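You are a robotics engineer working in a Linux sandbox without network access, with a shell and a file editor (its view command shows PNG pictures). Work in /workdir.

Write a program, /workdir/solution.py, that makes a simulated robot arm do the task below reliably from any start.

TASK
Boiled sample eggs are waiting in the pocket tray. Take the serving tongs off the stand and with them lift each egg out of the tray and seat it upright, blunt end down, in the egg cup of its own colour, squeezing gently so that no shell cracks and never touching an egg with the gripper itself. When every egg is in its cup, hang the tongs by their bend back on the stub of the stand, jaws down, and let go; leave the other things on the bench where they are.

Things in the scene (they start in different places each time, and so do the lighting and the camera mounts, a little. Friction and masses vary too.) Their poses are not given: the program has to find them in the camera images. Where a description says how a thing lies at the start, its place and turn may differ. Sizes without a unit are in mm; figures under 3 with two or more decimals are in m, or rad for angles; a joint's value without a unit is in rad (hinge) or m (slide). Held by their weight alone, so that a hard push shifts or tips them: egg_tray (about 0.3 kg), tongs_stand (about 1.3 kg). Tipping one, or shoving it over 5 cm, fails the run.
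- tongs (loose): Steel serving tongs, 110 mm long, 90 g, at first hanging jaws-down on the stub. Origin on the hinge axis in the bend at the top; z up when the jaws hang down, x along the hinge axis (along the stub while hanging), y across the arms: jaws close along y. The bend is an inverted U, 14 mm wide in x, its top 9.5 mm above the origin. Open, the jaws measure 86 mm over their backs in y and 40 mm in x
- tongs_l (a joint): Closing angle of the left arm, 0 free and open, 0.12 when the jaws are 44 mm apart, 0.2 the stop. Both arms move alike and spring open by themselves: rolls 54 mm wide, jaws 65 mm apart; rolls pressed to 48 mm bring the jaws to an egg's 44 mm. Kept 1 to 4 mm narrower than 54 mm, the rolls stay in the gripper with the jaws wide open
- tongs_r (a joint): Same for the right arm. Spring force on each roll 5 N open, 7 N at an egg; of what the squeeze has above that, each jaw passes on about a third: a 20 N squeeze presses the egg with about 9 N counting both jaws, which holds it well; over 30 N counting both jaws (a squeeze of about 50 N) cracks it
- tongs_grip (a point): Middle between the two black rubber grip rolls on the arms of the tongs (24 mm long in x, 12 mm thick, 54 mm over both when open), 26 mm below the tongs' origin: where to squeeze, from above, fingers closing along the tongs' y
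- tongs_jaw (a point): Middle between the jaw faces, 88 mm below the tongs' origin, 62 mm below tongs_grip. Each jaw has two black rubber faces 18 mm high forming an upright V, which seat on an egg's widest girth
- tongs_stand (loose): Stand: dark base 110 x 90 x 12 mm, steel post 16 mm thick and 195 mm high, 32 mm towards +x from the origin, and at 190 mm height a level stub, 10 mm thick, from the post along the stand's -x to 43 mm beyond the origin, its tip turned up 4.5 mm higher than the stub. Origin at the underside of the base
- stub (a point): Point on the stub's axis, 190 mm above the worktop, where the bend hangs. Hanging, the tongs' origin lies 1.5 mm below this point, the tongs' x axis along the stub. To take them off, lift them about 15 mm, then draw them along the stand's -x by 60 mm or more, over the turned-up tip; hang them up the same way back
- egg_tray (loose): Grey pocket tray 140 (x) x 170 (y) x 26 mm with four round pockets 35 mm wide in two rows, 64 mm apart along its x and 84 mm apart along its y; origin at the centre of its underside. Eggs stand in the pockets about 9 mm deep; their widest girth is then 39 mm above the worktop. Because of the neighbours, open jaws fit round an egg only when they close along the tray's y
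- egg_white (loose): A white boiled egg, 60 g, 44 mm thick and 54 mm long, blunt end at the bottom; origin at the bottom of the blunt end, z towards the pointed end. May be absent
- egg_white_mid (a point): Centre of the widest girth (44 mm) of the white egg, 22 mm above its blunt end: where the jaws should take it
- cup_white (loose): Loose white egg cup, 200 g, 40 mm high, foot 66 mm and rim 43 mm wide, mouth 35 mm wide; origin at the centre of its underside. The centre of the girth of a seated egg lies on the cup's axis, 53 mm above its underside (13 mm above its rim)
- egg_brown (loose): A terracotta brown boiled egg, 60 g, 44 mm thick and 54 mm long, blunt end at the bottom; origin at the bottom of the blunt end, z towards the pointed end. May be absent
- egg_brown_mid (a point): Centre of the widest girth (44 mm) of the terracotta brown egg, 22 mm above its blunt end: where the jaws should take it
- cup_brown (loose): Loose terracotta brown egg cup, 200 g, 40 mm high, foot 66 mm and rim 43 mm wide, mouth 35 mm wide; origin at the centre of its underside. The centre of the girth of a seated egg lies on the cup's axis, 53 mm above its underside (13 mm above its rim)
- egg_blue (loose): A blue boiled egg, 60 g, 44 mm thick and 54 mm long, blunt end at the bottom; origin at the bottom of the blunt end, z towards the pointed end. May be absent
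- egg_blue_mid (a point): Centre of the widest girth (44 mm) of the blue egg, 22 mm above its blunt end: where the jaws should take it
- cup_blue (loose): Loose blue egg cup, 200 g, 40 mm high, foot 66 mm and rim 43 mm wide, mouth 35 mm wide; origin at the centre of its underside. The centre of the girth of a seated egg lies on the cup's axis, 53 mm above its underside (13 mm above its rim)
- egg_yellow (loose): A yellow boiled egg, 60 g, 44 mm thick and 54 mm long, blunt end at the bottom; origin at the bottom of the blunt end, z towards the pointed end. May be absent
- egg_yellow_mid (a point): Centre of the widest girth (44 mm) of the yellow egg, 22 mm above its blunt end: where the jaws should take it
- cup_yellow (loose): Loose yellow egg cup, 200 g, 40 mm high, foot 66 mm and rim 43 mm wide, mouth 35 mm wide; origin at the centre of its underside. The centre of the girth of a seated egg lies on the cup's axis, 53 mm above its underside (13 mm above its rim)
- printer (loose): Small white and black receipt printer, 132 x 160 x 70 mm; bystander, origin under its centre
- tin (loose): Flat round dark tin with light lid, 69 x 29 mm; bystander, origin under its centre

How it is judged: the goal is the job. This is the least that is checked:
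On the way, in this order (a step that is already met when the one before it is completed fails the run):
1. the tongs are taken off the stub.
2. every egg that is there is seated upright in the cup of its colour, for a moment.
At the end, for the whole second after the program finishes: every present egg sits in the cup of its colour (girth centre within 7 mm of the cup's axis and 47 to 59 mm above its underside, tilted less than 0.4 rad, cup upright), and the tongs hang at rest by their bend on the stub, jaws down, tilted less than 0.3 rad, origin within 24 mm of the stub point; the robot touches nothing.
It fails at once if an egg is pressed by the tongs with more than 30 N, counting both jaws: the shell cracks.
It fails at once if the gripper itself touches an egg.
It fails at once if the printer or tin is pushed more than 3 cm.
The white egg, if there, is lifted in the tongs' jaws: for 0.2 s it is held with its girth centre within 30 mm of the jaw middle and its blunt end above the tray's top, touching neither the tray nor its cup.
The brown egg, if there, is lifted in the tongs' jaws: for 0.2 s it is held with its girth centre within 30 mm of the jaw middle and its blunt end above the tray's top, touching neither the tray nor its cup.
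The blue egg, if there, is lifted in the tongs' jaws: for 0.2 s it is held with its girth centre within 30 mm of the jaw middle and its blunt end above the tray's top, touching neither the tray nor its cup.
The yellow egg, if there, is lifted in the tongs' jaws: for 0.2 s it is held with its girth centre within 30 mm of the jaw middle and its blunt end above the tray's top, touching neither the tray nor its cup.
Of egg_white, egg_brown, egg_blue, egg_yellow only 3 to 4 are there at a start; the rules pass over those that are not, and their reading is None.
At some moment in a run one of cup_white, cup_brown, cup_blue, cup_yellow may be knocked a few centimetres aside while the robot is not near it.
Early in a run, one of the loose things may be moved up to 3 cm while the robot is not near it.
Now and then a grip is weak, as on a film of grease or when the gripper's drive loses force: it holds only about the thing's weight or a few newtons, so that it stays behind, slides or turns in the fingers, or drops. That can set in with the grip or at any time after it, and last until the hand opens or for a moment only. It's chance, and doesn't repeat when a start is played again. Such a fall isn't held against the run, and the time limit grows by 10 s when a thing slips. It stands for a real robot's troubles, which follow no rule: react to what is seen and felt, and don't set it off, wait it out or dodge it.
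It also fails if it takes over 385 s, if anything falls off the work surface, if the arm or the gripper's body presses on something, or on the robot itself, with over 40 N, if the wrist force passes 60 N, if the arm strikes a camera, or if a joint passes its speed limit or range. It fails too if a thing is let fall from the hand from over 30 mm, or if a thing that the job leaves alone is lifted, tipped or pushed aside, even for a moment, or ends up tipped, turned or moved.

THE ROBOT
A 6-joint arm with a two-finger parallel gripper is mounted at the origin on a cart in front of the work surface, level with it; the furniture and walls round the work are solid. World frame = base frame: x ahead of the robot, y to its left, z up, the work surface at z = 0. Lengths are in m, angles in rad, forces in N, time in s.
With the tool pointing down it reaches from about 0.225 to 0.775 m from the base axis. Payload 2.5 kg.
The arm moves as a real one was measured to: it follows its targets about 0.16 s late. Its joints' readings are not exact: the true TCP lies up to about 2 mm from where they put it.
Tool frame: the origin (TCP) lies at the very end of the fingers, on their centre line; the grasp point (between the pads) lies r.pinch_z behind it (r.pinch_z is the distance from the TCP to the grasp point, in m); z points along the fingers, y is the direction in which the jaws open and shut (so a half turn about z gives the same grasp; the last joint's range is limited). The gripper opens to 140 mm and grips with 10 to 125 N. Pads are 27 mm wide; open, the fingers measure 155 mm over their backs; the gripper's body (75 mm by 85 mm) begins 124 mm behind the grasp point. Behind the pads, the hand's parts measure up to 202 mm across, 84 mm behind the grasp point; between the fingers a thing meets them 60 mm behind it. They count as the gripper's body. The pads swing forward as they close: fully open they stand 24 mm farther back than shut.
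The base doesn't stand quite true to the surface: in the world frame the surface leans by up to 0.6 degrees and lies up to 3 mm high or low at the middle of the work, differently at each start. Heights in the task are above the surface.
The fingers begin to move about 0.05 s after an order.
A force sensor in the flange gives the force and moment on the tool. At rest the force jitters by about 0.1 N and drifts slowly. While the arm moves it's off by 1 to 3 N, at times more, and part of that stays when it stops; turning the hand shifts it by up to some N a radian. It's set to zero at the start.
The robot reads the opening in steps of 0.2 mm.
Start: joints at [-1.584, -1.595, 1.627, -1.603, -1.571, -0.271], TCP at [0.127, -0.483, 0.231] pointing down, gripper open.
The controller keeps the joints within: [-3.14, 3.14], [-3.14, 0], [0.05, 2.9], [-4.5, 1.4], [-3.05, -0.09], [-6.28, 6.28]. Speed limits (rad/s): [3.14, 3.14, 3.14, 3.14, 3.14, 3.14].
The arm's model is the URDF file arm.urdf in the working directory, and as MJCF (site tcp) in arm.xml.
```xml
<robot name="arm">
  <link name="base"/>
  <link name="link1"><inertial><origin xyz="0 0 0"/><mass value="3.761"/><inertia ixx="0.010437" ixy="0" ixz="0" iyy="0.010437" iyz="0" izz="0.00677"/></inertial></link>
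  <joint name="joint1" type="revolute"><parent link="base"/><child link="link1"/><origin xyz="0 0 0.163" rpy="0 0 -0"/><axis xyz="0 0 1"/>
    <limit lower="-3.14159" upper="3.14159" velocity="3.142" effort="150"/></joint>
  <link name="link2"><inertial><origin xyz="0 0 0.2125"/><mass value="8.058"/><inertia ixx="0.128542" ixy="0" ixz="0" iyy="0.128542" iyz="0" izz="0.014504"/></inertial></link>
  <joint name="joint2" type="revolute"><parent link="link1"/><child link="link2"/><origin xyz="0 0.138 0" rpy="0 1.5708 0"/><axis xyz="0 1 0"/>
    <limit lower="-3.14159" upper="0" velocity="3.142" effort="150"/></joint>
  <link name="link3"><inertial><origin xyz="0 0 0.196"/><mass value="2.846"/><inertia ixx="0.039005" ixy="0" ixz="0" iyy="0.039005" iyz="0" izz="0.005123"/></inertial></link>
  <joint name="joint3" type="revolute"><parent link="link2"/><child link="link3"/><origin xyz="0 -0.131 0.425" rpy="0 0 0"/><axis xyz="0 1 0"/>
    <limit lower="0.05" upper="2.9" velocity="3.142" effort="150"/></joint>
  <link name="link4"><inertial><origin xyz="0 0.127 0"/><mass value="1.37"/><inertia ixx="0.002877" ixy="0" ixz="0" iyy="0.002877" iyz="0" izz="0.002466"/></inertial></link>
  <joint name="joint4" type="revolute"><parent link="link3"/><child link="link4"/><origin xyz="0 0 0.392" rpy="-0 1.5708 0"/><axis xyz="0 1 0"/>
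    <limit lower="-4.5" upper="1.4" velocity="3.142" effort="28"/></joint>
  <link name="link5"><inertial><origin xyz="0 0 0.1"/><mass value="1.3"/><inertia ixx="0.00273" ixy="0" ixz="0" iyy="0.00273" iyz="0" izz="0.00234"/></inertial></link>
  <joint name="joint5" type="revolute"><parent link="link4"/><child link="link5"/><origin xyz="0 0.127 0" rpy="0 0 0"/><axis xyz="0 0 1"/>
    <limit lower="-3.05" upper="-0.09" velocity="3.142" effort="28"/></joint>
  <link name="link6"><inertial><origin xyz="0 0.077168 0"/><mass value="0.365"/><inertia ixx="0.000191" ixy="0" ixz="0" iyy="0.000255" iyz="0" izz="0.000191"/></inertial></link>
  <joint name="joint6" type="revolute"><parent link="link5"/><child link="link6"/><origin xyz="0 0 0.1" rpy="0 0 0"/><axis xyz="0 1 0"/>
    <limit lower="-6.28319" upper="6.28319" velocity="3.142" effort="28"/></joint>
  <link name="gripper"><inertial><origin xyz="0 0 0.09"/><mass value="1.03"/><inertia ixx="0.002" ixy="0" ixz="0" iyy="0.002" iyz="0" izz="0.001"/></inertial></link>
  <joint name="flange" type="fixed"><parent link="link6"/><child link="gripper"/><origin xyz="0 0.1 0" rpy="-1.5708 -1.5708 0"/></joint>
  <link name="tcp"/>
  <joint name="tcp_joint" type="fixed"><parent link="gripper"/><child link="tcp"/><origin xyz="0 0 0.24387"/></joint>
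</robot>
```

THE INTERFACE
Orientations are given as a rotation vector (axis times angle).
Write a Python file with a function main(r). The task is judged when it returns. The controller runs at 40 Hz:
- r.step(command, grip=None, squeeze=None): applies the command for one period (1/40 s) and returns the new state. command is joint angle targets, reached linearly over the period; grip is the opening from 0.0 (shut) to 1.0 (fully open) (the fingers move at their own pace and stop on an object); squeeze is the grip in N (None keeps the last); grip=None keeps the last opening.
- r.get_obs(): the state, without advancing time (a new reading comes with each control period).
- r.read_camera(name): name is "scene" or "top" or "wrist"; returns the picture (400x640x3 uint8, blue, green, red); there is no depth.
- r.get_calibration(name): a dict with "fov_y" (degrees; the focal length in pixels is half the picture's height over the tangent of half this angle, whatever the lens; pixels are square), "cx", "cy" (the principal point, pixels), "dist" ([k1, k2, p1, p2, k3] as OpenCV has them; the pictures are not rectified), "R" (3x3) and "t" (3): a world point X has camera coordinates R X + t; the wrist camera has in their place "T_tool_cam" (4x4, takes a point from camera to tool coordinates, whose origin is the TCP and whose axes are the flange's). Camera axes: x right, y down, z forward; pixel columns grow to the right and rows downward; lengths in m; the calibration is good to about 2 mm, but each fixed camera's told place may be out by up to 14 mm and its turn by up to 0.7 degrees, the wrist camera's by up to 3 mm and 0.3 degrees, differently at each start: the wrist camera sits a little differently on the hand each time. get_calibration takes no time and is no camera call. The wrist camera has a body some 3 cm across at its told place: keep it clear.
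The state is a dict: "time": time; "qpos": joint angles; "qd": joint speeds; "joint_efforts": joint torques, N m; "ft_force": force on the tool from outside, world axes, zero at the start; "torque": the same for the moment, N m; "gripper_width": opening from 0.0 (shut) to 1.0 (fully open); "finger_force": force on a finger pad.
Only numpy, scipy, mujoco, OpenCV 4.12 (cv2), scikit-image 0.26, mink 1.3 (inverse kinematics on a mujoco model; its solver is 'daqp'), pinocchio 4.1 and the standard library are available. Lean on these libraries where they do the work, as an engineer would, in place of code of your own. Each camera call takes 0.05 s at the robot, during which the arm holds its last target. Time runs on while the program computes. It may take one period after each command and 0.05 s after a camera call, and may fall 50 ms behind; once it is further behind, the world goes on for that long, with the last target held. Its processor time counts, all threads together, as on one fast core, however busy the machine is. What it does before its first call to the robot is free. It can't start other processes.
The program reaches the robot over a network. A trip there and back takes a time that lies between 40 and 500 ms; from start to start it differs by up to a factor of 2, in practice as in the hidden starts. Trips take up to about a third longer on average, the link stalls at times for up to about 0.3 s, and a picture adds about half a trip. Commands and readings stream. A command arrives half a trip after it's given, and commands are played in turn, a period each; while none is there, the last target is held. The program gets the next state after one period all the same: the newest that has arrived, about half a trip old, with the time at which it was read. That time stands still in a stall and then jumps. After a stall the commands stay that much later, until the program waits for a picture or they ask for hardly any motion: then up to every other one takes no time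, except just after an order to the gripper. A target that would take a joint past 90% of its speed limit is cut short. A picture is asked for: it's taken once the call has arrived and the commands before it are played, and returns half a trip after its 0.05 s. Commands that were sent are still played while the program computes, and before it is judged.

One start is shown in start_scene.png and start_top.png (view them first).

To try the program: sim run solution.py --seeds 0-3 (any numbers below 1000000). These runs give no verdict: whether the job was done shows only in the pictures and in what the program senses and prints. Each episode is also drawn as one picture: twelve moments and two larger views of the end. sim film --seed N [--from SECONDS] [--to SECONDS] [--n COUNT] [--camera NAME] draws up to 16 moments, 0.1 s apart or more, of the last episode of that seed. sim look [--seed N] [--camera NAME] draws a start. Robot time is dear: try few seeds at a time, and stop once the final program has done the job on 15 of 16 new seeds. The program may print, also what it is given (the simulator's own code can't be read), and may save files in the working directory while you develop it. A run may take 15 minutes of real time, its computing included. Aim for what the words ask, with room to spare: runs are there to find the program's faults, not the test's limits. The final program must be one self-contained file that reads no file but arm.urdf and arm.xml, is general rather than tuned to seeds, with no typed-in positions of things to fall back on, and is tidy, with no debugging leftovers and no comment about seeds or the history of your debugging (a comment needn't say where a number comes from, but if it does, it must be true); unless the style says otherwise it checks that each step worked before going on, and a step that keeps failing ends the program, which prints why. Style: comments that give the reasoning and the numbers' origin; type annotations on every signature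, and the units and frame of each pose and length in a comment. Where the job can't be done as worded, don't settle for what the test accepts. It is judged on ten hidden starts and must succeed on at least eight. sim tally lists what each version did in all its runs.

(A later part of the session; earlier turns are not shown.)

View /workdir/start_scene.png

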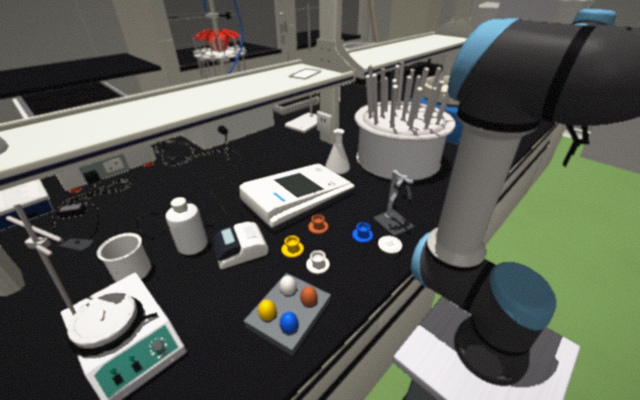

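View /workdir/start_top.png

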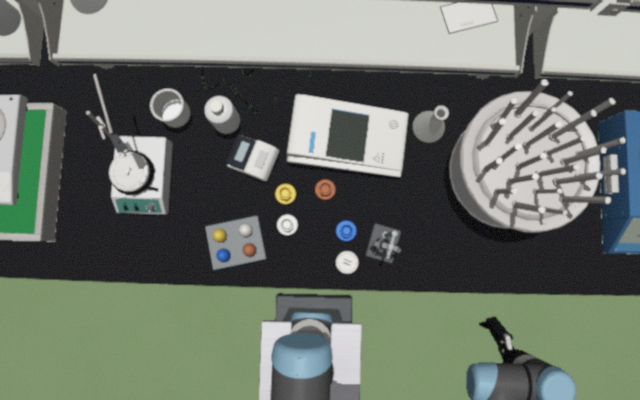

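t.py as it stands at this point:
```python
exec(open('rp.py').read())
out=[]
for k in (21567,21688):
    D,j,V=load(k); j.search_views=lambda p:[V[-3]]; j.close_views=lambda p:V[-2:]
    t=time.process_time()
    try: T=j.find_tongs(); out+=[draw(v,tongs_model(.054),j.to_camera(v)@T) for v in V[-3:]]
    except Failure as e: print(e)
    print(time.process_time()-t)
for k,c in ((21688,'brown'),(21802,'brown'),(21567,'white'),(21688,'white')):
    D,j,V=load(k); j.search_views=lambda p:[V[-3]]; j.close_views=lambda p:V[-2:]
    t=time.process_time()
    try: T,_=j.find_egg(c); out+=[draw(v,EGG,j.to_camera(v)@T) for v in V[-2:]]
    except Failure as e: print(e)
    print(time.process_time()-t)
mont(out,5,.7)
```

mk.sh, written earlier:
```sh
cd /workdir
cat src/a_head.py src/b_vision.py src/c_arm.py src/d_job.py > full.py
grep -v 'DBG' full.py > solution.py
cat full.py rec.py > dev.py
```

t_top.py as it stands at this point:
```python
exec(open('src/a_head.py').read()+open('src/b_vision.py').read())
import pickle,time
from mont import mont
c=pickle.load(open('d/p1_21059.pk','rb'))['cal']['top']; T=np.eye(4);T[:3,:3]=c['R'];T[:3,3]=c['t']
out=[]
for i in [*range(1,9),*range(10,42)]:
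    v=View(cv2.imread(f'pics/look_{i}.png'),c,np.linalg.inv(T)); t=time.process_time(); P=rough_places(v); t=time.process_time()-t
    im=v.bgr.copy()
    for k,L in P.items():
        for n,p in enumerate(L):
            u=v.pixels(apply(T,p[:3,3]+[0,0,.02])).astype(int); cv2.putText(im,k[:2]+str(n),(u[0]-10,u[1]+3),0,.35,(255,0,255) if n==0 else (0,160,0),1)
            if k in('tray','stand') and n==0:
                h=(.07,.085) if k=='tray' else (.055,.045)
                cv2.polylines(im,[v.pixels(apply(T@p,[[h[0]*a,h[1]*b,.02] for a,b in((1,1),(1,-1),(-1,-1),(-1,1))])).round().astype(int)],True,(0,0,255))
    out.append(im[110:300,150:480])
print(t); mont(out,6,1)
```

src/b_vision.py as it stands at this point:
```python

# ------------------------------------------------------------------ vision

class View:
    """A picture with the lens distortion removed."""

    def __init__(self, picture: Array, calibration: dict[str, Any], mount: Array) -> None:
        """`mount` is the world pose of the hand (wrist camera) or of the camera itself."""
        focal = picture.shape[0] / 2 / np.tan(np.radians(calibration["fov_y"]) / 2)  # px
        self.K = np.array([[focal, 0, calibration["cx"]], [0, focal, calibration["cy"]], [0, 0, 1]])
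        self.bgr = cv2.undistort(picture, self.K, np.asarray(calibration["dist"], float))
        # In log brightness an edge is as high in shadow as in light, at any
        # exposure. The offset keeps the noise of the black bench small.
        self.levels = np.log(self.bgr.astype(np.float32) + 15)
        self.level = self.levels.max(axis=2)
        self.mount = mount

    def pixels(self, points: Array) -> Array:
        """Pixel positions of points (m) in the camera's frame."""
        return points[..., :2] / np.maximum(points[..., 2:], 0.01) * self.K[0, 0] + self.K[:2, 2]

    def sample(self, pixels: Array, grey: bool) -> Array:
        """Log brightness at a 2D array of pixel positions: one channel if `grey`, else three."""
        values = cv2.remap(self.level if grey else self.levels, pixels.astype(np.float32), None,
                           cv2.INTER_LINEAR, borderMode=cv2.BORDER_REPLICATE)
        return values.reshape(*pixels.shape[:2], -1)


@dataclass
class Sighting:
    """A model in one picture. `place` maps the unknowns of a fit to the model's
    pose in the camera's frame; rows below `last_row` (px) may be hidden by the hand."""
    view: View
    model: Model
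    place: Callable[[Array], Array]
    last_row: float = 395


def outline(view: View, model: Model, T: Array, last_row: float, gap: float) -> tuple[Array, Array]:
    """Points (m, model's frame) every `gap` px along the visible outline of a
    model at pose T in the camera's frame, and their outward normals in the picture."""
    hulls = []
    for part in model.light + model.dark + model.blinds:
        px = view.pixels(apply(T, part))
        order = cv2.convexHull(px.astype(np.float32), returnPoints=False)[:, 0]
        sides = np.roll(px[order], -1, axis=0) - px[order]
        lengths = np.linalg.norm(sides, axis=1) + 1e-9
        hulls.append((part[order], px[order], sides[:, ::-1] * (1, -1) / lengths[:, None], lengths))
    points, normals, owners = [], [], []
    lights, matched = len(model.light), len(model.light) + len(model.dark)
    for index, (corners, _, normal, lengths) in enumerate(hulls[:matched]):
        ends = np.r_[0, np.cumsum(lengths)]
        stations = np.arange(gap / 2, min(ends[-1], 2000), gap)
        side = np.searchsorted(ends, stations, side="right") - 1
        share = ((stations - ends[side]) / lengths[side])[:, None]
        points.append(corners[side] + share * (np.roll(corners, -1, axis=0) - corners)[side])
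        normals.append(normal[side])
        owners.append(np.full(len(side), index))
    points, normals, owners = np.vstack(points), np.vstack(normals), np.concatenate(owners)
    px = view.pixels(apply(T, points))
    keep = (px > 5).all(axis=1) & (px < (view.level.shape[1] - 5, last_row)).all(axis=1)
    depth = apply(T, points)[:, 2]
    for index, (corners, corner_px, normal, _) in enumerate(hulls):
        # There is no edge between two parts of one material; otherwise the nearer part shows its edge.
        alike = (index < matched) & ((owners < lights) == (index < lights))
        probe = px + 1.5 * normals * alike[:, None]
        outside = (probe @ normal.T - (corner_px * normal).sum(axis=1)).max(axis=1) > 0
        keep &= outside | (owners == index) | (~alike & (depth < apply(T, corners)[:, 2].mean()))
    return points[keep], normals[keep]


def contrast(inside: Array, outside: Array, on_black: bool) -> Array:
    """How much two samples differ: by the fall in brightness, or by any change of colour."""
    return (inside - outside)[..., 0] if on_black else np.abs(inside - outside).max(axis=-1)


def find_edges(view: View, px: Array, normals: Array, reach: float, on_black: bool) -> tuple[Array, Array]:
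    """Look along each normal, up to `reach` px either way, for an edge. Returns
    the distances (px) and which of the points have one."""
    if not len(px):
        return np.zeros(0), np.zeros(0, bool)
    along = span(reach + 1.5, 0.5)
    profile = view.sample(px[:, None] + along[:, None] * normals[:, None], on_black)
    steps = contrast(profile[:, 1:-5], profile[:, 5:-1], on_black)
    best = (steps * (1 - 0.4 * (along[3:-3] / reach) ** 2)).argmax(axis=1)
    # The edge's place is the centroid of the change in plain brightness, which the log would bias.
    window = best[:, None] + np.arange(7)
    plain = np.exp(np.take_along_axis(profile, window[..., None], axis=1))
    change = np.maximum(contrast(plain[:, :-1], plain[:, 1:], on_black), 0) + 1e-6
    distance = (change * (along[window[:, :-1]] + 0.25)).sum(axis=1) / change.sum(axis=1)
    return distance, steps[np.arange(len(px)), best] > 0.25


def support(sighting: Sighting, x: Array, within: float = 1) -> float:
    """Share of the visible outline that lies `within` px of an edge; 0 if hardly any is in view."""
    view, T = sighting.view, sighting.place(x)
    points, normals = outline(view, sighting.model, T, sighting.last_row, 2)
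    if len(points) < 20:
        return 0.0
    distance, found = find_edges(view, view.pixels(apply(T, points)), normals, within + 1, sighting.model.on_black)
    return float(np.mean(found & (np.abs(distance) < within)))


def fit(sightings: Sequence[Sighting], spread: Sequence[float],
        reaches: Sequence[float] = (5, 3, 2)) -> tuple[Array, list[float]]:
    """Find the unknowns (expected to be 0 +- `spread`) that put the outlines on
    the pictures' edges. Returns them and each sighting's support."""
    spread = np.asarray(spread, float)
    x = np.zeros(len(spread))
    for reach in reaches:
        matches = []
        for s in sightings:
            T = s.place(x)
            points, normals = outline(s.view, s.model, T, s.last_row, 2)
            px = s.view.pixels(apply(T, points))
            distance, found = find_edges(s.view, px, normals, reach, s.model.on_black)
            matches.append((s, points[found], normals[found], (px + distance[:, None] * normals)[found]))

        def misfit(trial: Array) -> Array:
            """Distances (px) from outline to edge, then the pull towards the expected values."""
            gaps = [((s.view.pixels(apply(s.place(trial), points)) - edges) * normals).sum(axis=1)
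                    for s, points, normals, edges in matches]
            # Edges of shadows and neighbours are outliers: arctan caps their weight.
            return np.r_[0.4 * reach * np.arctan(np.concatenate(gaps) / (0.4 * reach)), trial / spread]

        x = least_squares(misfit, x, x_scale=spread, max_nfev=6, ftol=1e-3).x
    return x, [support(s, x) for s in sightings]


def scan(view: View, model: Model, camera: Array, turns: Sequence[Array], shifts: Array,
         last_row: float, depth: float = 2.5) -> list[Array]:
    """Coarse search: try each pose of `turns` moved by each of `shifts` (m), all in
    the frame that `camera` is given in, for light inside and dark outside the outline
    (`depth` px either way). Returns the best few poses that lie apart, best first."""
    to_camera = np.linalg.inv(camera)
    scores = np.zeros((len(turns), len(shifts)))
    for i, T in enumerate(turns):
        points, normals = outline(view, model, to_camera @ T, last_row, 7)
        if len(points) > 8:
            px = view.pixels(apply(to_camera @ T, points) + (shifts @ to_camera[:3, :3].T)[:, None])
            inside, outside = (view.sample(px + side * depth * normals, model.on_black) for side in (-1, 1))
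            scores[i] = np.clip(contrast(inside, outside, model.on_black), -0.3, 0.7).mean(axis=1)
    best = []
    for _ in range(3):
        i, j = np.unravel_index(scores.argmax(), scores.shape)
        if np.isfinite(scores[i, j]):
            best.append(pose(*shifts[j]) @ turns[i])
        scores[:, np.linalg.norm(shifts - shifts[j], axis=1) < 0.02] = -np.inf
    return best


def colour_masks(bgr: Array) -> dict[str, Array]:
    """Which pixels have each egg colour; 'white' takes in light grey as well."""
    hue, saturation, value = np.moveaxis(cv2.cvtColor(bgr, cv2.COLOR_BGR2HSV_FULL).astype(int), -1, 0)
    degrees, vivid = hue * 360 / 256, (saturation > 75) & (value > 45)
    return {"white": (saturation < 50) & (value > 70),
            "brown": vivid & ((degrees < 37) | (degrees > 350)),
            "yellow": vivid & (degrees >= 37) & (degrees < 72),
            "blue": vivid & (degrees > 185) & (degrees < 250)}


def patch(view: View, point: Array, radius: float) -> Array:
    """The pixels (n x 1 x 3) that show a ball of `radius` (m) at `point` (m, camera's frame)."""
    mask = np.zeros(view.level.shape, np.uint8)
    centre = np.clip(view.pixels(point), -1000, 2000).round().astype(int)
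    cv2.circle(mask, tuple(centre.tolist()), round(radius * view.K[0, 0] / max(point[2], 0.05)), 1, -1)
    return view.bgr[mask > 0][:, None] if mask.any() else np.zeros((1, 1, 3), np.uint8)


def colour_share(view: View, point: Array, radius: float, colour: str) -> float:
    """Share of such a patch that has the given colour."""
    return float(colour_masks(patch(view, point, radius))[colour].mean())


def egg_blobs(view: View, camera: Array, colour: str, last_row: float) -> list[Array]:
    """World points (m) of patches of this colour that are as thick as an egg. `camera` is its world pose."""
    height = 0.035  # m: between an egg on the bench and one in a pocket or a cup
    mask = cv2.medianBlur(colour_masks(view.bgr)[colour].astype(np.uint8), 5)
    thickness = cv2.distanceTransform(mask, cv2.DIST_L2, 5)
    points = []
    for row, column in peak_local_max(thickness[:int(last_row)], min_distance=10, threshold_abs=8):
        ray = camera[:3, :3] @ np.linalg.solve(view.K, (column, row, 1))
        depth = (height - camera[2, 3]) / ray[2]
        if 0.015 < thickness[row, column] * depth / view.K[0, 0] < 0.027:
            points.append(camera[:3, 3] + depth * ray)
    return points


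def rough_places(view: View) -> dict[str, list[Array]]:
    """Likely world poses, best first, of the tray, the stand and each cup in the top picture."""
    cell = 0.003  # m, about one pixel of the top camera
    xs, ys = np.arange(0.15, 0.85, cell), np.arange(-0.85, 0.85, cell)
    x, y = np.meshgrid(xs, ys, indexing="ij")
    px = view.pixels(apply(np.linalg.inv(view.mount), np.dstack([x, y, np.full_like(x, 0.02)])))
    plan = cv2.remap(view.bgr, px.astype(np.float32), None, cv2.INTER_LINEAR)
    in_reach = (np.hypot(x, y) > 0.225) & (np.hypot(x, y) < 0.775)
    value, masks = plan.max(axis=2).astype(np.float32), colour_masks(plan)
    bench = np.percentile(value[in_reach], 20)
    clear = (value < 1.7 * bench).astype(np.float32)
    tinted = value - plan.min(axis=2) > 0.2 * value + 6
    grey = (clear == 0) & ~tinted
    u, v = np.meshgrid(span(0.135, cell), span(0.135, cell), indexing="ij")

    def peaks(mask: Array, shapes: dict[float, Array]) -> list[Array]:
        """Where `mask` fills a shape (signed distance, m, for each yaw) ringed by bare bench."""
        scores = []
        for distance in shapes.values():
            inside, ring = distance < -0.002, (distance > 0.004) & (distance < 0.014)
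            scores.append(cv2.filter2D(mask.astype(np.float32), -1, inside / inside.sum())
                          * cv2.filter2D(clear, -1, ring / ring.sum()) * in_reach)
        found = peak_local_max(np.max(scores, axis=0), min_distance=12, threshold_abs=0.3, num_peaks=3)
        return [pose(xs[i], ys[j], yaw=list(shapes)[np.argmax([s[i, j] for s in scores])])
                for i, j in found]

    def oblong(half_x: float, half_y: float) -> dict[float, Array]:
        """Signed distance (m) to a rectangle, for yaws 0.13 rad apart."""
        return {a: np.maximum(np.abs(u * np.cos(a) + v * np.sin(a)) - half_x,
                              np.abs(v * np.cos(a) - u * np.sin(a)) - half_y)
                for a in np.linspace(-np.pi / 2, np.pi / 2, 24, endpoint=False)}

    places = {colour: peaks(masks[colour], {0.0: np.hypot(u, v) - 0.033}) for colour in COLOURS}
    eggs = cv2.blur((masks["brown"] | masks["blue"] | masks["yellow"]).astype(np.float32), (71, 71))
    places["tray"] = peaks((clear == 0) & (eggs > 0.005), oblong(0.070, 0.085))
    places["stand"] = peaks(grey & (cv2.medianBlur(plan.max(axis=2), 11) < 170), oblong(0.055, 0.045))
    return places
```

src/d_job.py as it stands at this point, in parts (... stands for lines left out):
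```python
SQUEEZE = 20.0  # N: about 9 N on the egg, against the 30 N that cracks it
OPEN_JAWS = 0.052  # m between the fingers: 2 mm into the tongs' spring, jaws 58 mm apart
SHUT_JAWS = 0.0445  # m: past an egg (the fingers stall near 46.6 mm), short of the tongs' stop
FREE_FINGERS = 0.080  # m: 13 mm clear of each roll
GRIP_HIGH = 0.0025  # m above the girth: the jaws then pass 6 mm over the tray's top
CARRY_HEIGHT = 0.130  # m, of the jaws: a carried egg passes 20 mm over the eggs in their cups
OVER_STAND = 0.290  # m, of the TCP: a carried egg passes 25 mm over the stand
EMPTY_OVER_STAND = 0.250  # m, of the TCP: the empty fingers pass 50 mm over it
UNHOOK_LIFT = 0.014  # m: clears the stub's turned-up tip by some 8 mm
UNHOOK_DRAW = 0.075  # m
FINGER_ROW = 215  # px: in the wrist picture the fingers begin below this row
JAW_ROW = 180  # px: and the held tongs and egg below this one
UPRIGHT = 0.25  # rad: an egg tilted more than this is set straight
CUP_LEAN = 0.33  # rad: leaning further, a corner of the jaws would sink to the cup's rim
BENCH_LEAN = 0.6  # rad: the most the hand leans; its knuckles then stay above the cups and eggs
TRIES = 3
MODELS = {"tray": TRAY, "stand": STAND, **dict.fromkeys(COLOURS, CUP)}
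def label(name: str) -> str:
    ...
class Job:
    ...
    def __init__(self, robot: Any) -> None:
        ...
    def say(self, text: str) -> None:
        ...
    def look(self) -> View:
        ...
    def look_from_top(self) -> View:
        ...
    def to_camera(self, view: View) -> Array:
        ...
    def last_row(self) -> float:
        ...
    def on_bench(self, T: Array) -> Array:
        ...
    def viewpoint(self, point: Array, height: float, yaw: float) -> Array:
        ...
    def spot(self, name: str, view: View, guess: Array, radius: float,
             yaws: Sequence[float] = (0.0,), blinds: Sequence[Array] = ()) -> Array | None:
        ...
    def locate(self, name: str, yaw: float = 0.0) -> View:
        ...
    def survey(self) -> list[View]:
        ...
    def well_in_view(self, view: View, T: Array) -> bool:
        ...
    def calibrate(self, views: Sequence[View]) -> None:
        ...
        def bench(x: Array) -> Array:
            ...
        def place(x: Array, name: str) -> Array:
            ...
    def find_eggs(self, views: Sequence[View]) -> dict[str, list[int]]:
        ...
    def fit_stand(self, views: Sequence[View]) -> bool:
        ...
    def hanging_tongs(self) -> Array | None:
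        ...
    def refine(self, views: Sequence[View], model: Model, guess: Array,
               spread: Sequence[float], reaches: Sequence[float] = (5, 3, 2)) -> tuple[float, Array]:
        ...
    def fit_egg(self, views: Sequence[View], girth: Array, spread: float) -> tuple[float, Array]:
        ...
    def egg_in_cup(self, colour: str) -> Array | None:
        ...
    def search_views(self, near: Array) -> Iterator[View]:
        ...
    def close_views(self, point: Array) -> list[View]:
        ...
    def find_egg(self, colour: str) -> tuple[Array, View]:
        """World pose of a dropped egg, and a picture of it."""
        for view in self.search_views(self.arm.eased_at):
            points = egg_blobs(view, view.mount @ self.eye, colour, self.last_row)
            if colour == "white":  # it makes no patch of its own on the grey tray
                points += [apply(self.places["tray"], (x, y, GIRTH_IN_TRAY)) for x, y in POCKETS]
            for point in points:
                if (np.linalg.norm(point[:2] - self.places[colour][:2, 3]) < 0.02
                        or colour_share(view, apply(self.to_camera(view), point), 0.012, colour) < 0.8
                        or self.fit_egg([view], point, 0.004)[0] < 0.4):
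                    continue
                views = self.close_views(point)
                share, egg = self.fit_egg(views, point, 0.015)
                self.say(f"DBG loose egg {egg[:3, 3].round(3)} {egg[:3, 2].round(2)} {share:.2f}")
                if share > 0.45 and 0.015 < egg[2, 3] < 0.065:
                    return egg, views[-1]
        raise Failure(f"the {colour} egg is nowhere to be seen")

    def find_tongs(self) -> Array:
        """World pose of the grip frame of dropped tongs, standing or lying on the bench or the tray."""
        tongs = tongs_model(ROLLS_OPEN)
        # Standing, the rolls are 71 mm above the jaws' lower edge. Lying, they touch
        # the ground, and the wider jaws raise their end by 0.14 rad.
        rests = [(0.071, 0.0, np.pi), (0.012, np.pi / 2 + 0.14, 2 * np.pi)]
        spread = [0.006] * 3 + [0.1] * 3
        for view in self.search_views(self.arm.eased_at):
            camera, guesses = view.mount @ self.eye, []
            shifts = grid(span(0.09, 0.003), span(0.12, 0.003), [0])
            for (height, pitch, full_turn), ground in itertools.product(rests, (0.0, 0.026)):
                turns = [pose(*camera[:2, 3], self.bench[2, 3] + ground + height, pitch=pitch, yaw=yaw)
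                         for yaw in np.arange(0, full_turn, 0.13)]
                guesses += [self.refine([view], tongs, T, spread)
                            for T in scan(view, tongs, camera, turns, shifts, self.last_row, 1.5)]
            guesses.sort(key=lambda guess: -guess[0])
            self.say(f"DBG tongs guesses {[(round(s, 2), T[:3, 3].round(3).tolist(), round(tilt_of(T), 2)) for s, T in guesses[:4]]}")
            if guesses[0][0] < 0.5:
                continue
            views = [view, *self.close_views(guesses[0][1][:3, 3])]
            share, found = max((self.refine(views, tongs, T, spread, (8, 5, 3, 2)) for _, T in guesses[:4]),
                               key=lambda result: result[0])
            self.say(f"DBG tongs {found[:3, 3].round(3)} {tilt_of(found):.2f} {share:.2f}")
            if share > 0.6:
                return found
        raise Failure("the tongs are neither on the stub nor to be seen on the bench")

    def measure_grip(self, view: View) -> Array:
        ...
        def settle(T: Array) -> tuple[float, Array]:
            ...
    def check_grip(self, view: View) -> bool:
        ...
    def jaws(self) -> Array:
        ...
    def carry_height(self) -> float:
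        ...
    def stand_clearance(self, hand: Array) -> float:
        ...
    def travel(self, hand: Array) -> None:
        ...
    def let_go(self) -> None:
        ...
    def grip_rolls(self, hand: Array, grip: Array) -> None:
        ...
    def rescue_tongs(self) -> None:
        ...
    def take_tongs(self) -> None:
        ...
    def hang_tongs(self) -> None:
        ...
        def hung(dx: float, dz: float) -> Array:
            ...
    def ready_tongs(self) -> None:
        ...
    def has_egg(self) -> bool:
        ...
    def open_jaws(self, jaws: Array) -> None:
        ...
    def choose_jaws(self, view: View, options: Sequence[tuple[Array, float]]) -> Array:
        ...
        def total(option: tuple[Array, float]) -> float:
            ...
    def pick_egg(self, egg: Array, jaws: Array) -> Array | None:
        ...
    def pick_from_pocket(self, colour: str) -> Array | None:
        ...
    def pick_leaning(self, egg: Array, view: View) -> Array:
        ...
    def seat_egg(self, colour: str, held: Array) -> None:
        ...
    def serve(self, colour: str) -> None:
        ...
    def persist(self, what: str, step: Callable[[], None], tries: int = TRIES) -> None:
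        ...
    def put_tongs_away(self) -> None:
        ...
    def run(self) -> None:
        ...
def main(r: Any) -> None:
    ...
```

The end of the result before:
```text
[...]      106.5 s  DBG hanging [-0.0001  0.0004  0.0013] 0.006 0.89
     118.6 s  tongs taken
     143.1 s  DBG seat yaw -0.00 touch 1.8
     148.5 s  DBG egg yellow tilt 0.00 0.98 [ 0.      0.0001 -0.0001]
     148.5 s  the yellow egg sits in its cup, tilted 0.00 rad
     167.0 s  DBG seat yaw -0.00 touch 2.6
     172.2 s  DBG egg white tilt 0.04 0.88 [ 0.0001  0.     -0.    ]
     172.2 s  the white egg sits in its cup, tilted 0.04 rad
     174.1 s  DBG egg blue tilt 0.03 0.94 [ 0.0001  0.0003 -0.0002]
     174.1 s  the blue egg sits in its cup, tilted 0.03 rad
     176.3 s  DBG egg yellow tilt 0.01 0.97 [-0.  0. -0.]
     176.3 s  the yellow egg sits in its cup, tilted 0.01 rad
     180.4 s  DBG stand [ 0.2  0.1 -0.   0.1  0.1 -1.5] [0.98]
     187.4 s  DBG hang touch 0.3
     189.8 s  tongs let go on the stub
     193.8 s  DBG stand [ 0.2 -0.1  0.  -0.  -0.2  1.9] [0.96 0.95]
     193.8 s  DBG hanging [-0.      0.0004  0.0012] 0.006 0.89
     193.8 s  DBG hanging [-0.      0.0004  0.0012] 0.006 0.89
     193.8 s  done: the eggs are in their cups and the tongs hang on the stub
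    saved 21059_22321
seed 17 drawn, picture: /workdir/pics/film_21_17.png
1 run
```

```bash
cd /workdir; cat > t.py <<'E'
exec(open('rp.py').read())
D,j,V=load(22252); out=[v.bgr for v in V[-7:-1]]
D,j,V=load(22420); out+=[min(V,key=lambda v:abs(v.t-t)).bgr for t in (54.5,62,64,84.5,87.5,93.8)]
mont(out,3,.7)
E
python t.py
```

View /workdir/m.png

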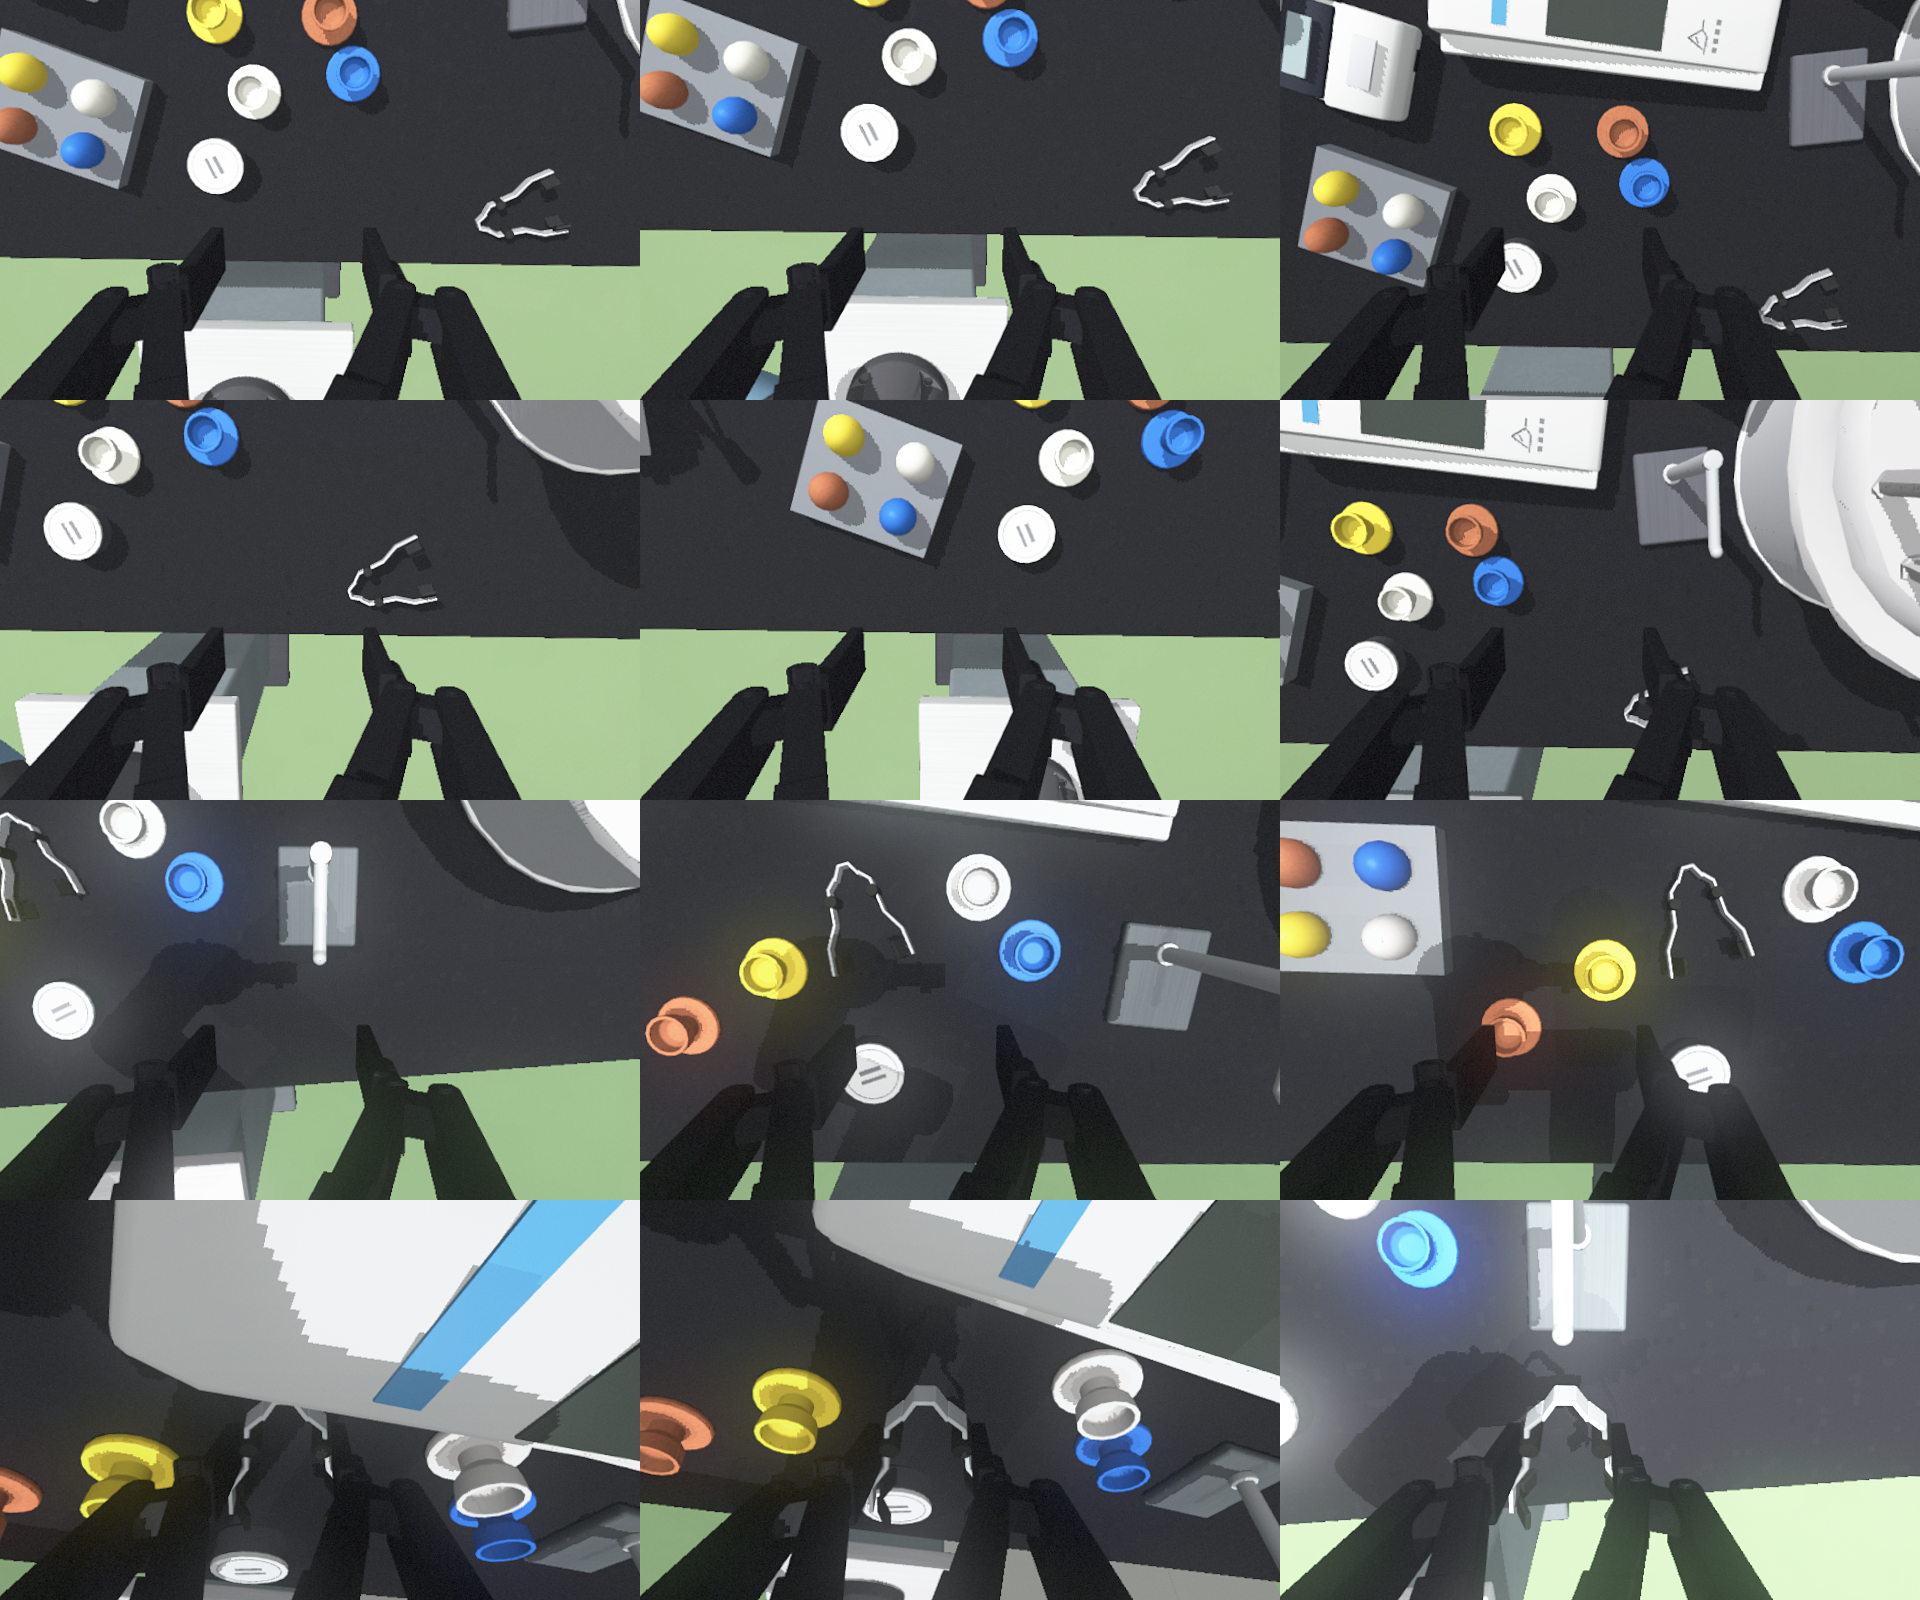

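```bash
cd /workdir; python - <<'E'
def cut(s,a,b,new):
    i=s.index(a); j=s.index(b,i); return s[:i]+new+s[j:]
s=open('src/b_vision.py').read()
s=cut(s,"def egg_blobs","def rough_places",'''def on_level(view: View, camera: Array, pixel: Sequence[float], height: float) -> tuple[Array, float]:
    """World point (m) at `height` that a pixel shows, and a pixel's size there (m). `camera` is its world pose."""
    ray = camera[:3, :3] @ np.linalg.solve(view.K, (*pixel, 1))
    depth = (height - camera[2, 3]) / ray[2]
    return camera[:3, 3] + depth * ray, depth / view.K[0, 0]


def egg_blobs(view: View, camera: Array, colour: str, last_row: float) -> list[Array]:
    """World points (m) of patches of this colour that are about as thick as an egg."""
    mask = cv2.medianBlur(colour_masks(view.bgr)[colour].astype(np.uint8), 5)
    radii = cv2.distanceTransform(mask, cv2.DIST_L2, 5)
    points = []
    for row, column in peak_local_max(radii[:int(last_row)], min_distance=10, threshold_abs=8):
        point, size = on_level(view, camera, (column, row), 0.035)  # between an egg on the bench and in a cup
        if 0.015 < radii[row, column] * size < 0.027:
            points.append(point)
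    return points


def steel_blobs(view: View, camera: Array, last_row: float) -> list[Array]:
    """World points (m) of thin light grey shapes about as long as the tongs."""
    thin = cv2.morphologyEx(view.level, cv2.MORPH_TOPHAT, np.ones((19, 19))) > 0.8
    # Closing bridges the black rolls, which cut the steel in three.
    mask = cv2.morphologyEx((thin & colour_masks(view.bgr)["white"]).astype(np.uint8), cv2.MORPH_CLOSE, np.ones((13, 13)))
    _, _, boxes, centres = cv2.connectedComponentsWithStats(mask[:int(last_row)])
    points = []
    for (_, _, width, height, _), centre in zip(boxes[1:], centres[1:]):
        point, size = on_level(view, camera, centre, 0.04)
        if 0.05 < np.hypot(width, height) * size < 0.18:
            points.append(point)
    return points


''')
open('src/b_vision.py','w').write(s)
s=open('src/d_job.py').read()
s=cut(s,"        for view in self.search_views(self.arm.eased_at):\n            camera, guesses","        raise Failure(\"the tongs are neither",'''        shifts = grid(span(0.06, 0.003), span(0.06, 0.003), [0])
        for view in self.search_views(self.arm.eased_at):
            camera, guesses = view.mount @ self.eye, []
            blobs = sorted(steel_blobs(view, camera, self.last_row), key=lambda p: np.linalg.norm(p - self.arm.eased_at))
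            centres = [self.on_bench(pose(*point)) for point in blobs[:4]]
            if self.well_in_view(view, self.places["tray"]):  # steel makes no blob on its grey top
                centres += [self.places["tray"] @ pose(y=y, z=0.026) for y in (-0.04, 0.04)]
            for centre, (height, pitch, full_turn) in itertools.product(centres, rests):
                turns = [centre @ pose(z=height, pitch=pitch, yaw=yaw) for yaw in np.arange(0, full_turn, 0.13)]
                guesses += [self.refine([view], tongs, T, spread)
                            for T in scan(view, tongs, camera, turns, shifts, self.last_row, 1.5)[:2]]
            guesses = sorted((guess for guess in guesses if guess[0] > 0.5), key=lambda guess: -guess[0])
            self.say(f"DBG tongs guesses {np.round(blobs, 2).tolist()} {[(round(s, 2), T[:3, 3].round(3).tolist(), round(tilt_of(T), 2)) for s, T in guesses[:4]]}")
            if not guesses:
                continue
            views = [view, *self.close_views(guesses[0][1][:3, 3])]
            _, found = max((self.refine(views, tongs, T, spread, (8, 5, 3, 2)) for _, T in guesses[:4]),
                           key=lambda result: result[0])
            share, found = self.refine(views, tongs, found, spread)
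            self.say(f"DBG tongs {found[:3, 3].round(3)} {tilt_of(found):.2f} {share:.2f}")
            if share > 0.55:
                return found
''')
open('src/d_job.py','w').write(s)
E
sh mk.sh
cat > t.py <<'E'
exec(open('rp.py').read())
for k,ii,cl in ((21567,[-3],[-2,-1]),(21688,[-3],[-2,-1]),(22252,[-7],[-6,-4]),(22252,[-6],[-7,-4]),(22252,[-4],[-6,-7]),(22252,[-5,-3,-2,-1],[-6,-7])):
    D,j,V=load(k); j.arm.eased_at=V[ii[0]].mount[:3,3]; j.search_views=lambda p:[V[i] for i in ii]; j.close_views=lambda p:[V[i] for i in cl]
    t=time.process_time()
    try: T=j.find_tongs()
    except Failure as e: print(e)
    print(time.process_time()-t)
D,j,V=load(22420); n=lambda t:min(V,key=lambda v:abs(v.t-t)); print([round(v.t,1) for v in V if 50<v.t<80])
j.arm.eased_at=np.array([.5,0,.1]); j.search_views=lambda p:[n(56.1)]; j.close_views=lambda p:[n(62),n(64.8)]; j.find_tongs()
E
OMP_NUM_THREADS=1 python t.py
```

```text
   0.0 s  DBG tongs guesses [[0.37, 0.17, 0.04], [0.47, -0.1, 0.04], [0.48, 0.49, 0.04]] [(0.76, [0.375, 0.168, 0.067], 0.01), (0.67, [0.516, -0.122, 0.014], 1.7)]
   0.0 s  DBG tongs [0.375 0.168 0.068] 0.01 0.73
2.092014545
   0.0 s  DBG tongs guesses [[0.34, 0.35, 0.04], [0.36, 0.3, 0.04]] [(0.8, [0.352, 0.334, 0.091], 0.01), (0.76, [0.352, 0.333, 0.09], 0.0), (0.56, [0.313, 0.405, 0.102], 0.09), (0.56, [0.378, 0.307, 0.065], 0.13)]
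   0.0 s  DBG tongs [0.351 0.334 0.093] 0.01 0.83
3.5265374140000003
   0.0 s  DBG tongs guesses [[0.5, -0.02, 0.04], [0.37, -0.35, 0.04]] [(0.85, [0.33, -0.351, 0.008], 1.65)]
   0.0 s  DBG tongs [ 0.33  -0.351  0.01 ] 1.70 0.82
3.2543134790000003
   0.0 s  DBG tongs guesses [[0.5, -0.02, 0.04], [0.34, -0.35, 0.04]] [(0.8, [0.33, -0.351, 0.01], 1.71)]
   0.0 s  DBG tongs [ 0.33  -0.351  0.01 ] 1.70 0.82
3.3037603069999992
   0.0 s  DBG tongs guesses [[0.34, -0.36, 0.04], [0.5, -0.05, 0.04], [0.53, -0.48, 0.04]] [(0.85, [0.33, -0.351, 0.009], 1.7)]
   0.0 s  DBG tongs [ 0.33  -0.351  0.01 ] 1.70 0.82
2.296919192999999
   0.0 s  DBG tongs guesses [] []
   0.0 s  DBG tongs guesses [[0.5, 0.45, 0.04]] []
   0.0 s  DBG tongs guesses [[0.51, -0.04, 0.04], [0.58, -0.41, 0.04], [0.54, -0.48, 0.04]] []
   0.0 s  DBG tongs guesses [[0.67, 0.08, 0.04], [0.61, 0.24, 0.04]] []
the tongs are neither on the stub nor to be seen on the bench
6.283482378000002
[np.float64(51.6), np.float64(53.2), np.float64(56.1), np.float64(62.6), np.float64(64.8), np.float64(66.9), np.float64(73.6), np.float64(76.0)]
   0.0 s  DBG tongs guesses [[0.55, -0.02, 0.04], [0.56, 0.03, 0.04], [0.6, -0.11, 0.04]] [(0.7, [0.57, 0.021, 0.012], 1.7), (0.56, [0.571, 0.022, 0.023], 1.47)]
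   0.0 s  DBG tongs [0.569 0.021 0.014] 1.70 0.65
```

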